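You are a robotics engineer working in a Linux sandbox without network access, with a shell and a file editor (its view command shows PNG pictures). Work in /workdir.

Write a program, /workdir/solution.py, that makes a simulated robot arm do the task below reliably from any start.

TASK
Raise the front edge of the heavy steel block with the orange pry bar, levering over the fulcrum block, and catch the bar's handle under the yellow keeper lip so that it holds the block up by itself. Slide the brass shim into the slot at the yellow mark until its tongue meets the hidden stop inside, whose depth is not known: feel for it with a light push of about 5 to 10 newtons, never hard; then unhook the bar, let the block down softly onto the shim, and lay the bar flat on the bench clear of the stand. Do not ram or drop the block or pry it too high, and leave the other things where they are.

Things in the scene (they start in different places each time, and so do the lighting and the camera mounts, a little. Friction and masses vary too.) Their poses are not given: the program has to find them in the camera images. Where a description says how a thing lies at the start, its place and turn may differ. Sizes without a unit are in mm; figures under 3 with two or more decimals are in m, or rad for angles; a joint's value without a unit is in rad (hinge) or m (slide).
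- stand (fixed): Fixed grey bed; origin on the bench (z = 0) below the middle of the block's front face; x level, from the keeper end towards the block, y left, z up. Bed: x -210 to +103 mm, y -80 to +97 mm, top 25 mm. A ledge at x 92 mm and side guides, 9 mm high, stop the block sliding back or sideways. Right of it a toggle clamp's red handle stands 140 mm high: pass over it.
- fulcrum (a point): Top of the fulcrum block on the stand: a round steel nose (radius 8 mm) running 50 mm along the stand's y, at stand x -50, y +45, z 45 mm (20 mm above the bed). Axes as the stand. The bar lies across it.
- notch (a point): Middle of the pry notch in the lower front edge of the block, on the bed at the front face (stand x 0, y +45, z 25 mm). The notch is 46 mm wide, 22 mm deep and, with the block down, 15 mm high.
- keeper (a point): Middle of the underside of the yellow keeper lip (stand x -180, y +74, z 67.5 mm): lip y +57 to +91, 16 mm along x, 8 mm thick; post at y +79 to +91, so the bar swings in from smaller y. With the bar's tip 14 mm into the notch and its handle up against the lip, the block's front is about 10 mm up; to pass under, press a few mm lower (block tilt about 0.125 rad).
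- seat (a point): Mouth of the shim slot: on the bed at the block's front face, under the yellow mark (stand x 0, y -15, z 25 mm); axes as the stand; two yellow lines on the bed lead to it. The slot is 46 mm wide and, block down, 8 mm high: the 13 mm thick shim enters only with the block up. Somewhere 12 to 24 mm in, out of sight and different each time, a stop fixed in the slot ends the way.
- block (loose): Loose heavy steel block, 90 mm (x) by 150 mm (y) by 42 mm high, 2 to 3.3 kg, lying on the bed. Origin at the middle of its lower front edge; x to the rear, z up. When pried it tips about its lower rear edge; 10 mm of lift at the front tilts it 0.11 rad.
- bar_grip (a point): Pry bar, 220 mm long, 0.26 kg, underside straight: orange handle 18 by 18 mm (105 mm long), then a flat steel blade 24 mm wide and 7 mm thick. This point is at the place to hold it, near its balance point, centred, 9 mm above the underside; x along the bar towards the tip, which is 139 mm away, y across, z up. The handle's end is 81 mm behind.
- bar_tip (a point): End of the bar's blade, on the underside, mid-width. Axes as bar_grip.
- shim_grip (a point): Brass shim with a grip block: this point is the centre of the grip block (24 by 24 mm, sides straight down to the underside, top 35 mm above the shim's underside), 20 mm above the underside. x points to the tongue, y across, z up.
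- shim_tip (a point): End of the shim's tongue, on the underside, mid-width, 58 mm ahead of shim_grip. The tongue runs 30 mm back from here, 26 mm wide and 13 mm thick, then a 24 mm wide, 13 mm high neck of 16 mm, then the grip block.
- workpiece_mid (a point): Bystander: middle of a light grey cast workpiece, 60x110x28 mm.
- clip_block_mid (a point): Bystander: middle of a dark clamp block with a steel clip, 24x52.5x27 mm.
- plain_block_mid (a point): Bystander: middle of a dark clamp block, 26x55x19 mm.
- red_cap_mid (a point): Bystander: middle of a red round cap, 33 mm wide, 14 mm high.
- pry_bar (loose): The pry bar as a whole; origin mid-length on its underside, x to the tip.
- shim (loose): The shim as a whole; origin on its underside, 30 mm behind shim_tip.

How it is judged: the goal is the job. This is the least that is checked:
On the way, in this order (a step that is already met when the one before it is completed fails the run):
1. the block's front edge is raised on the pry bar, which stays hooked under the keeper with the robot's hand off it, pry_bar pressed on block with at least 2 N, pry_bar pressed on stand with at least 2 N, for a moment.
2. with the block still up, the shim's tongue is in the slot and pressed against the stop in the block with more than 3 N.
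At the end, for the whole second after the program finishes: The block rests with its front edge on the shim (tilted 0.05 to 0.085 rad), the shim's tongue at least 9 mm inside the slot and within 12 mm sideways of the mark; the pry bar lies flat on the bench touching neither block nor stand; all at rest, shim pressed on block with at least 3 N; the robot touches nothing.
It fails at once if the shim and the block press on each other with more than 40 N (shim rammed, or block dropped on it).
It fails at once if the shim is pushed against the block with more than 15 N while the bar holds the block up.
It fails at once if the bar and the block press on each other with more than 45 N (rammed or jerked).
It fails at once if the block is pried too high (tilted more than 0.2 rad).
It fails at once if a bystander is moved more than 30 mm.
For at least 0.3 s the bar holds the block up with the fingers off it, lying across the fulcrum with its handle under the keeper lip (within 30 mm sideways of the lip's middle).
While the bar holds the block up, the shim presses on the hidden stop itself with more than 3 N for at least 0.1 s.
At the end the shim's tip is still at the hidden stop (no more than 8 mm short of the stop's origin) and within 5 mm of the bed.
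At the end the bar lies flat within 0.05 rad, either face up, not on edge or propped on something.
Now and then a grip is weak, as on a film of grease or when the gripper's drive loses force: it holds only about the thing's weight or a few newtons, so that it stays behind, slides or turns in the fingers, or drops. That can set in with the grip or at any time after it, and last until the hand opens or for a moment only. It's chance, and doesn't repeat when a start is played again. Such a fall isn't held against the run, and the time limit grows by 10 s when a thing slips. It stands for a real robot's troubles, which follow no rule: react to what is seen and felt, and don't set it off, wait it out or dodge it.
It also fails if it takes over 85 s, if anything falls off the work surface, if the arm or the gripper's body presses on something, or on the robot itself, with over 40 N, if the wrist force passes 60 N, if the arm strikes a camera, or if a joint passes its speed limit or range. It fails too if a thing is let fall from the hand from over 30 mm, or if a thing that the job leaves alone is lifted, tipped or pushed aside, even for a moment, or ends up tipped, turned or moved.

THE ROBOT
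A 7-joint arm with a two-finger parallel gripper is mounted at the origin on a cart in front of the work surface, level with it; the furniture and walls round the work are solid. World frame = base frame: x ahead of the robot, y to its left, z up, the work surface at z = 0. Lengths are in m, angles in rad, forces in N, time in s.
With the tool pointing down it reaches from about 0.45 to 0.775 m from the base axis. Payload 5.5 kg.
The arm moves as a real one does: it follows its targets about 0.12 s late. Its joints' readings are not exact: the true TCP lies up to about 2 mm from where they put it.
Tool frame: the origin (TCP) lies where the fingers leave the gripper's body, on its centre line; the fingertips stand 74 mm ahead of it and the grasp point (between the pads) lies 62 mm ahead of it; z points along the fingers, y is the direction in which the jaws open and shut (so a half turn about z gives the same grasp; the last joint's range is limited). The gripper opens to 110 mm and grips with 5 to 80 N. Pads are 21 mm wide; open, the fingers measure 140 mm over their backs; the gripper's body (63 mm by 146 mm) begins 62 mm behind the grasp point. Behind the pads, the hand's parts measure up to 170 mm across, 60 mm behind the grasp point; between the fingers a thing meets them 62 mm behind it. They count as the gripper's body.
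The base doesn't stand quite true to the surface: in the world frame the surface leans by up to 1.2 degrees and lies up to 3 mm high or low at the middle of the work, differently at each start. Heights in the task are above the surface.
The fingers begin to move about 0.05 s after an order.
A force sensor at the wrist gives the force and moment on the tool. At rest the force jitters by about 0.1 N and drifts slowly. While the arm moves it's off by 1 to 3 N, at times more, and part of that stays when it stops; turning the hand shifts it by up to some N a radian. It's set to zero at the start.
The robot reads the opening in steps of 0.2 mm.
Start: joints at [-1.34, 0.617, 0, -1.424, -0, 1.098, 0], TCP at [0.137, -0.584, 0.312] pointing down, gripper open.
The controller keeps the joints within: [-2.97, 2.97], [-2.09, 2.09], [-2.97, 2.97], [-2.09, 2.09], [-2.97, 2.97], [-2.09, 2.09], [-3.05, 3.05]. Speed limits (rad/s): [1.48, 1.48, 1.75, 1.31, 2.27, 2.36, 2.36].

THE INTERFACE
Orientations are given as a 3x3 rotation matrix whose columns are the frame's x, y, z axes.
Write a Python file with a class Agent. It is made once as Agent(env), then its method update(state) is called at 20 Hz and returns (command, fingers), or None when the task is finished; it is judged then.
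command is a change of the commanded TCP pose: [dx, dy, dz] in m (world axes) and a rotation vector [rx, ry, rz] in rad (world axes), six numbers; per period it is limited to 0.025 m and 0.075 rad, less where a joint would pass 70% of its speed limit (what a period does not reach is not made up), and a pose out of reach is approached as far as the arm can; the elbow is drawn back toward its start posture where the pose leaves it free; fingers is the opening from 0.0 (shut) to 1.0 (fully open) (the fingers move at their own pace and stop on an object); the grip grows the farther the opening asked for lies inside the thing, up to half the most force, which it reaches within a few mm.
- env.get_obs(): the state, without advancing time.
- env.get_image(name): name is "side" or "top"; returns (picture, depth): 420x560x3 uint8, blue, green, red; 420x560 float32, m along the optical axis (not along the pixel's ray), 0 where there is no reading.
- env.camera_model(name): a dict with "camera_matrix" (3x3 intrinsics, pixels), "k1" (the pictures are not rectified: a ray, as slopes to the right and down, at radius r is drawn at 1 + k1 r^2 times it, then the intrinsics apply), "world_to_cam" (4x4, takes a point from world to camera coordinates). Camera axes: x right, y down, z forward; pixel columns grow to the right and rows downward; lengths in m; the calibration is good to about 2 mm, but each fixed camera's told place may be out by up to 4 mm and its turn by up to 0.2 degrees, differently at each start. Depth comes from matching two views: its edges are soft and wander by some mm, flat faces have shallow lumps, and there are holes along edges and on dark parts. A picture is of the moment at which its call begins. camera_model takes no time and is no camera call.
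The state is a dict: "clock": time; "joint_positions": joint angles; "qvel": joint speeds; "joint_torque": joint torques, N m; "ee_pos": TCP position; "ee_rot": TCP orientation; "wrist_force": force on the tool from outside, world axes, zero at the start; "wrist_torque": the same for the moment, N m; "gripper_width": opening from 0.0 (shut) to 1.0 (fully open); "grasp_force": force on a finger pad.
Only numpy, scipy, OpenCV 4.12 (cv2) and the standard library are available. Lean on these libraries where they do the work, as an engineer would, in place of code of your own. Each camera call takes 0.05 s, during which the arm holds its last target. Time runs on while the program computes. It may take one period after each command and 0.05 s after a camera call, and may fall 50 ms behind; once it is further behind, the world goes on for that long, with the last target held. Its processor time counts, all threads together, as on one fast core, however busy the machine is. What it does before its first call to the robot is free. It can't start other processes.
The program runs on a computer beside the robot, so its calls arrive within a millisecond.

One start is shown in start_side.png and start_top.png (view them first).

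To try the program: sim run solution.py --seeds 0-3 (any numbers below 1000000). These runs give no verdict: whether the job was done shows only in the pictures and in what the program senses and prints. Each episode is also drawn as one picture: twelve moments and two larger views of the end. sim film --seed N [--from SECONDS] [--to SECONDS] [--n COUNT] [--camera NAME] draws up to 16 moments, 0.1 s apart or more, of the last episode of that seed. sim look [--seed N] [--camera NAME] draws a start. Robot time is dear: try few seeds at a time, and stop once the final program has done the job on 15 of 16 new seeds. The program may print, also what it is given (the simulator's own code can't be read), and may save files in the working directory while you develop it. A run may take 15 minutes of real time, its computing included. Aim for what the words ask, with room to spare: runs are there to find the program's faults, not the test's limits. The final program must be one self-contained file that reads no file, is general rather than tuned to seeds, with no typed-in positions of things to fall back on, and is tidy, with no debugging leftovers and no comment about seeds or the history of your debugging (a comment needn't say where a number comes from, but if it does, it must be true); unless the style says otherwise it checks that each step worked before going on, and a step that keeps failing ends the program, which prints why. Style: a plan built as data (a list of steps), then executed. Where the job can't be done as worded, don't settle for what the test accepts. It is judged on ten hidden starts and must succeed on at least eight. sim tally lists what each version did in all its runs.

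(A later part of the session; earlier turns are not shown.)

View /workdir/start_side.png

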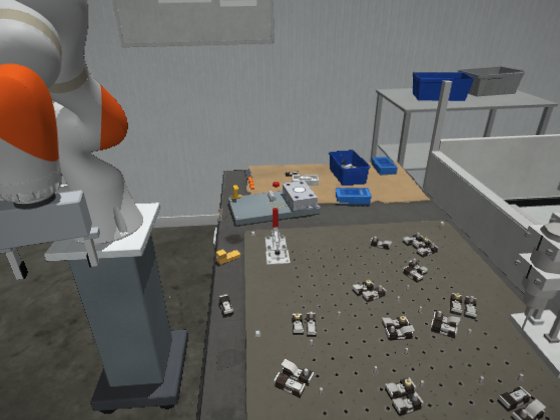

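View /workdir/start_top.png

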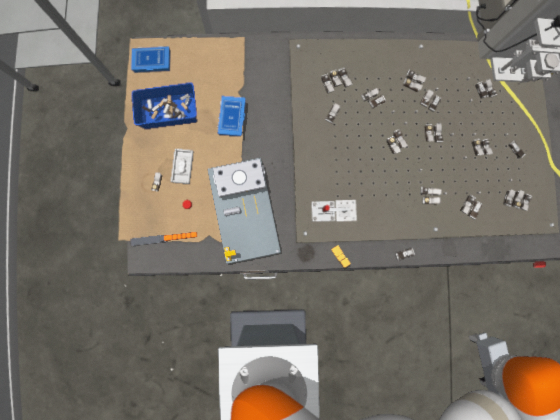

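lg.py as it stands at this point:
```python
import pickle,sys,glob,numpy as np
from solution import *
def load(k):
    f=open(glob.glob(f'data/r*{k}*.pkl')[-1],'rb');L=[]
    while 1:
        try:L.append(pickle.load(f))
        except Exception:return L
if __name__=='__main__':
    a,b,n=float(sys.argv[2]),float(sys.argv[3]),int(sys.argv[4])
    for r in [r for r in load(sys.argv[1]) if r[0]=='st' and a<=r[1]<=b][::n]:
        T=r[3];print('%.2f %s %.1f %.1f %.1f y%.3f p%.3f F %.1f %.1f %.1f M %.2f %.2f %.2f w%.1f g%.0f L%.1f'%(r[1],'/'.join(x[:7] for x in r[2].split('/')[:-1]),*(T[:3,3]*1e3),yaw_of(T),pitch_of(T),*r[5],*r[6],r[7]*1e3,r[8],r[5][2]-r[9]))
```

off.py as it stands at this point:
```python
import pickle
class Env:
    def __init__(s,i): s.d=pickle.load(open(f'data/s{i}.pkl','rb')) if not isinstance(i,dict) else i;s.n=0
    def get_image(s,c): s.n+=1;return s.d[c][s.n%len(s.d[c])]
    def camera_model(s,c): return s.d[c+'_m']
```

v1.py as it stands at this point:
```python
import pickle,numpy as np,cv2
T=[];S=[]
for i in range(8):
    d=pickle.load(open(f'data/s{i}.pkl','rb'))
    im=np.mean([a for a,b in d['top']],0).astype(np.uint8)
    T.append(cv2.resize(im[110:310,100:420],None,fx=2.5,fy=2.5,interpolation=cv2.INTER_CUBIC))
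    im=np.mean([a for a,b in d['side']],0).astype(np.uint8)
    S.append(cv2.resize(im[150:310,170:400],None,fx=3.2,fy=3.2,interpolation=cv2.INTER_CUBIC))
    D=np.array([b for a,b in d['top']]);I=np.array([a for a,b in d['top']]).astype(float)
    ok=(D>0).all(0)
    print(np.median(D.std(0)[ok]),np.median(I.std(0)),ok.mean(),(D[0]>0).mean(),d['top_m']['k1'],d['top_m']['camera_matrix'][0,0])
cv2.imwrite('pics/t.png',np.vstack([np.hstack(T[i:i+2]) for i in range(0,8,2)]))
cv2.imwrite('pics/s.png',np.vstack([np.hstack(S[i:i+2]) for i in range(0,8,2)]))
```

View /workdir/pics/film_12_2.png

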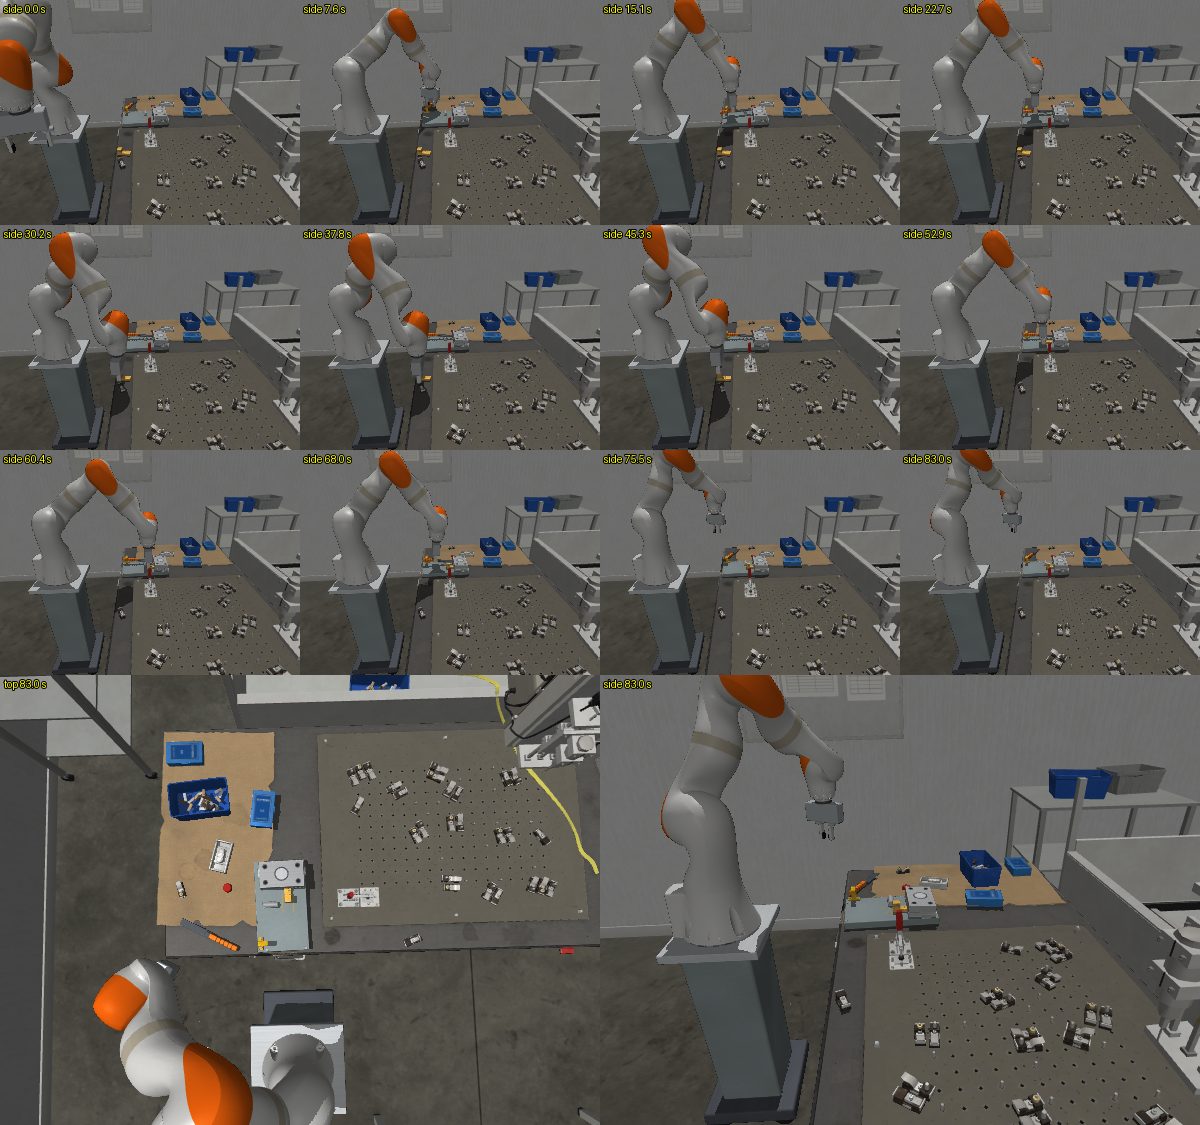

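```bash
cd /workdir; cat > im.py <<'E'
from lg import *
from off import Env
def views(k):
    L=load(k);seen=[r for r in L if r[0]=='st'][-1][12];G=[];prev=None
    for r in L:
        if r[0]=='img':
            if prev is None or prev[0]!='img' or prev[2]!=r[2]:G.append([r[1],r[2],{r[2]:[],r[2]+'_m':r[4]}])
            G[-1][2][r[2]].append(r[3])
        prev=r
    return [(t,c,View(Env(d),c,len(d[c])).enter(seen)) for t,c,d in G]
if __name__=='__main__':
    T=[]
    a,b=(float(sys.argv[2]),float(sys.argv[3])) if len(sys.argv)>2 else (0,999)
    for t,c,v in views(sys.argv[1]):
        if not a<=t<=b:continue
        sl,f=(np.s_[150:290,130:410],2.25) if c=='top' else (np.s_[155:295,130:410],2.25)
        im=cv2.resize(v.image[sl],None,fx=f,fy=f,interpolation=cv2.INTER_CUBIC).clip(0,255).astype(np.uint8)
        m=cv2.resize(v.vivid()[sl].astype(np.uint8),None,fx=f,fy=f,interpolation=cv2.INTER_NEAREST_EXACT)
        cv2.drawContours(im,cv2.findContours(m,cv2.RETR_LIST,cv2.CHAIN_APPROX_NONE)[0],-1,(255,0,0),1)
        cv2.putText(im,'%.1f'%t,(5,20),0,.7,(0,0,0),2);T.append(im)
    T+=[T[0]*0]*(-len(T)%3)
    cv2.imwrite('pics/t.png',np.vstack([np.hstack(T[i:i+3]) for i in range(0,len(T),3)]))
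E
python3 im.py 04849 0 77
```

View /workdir/pics/t.png

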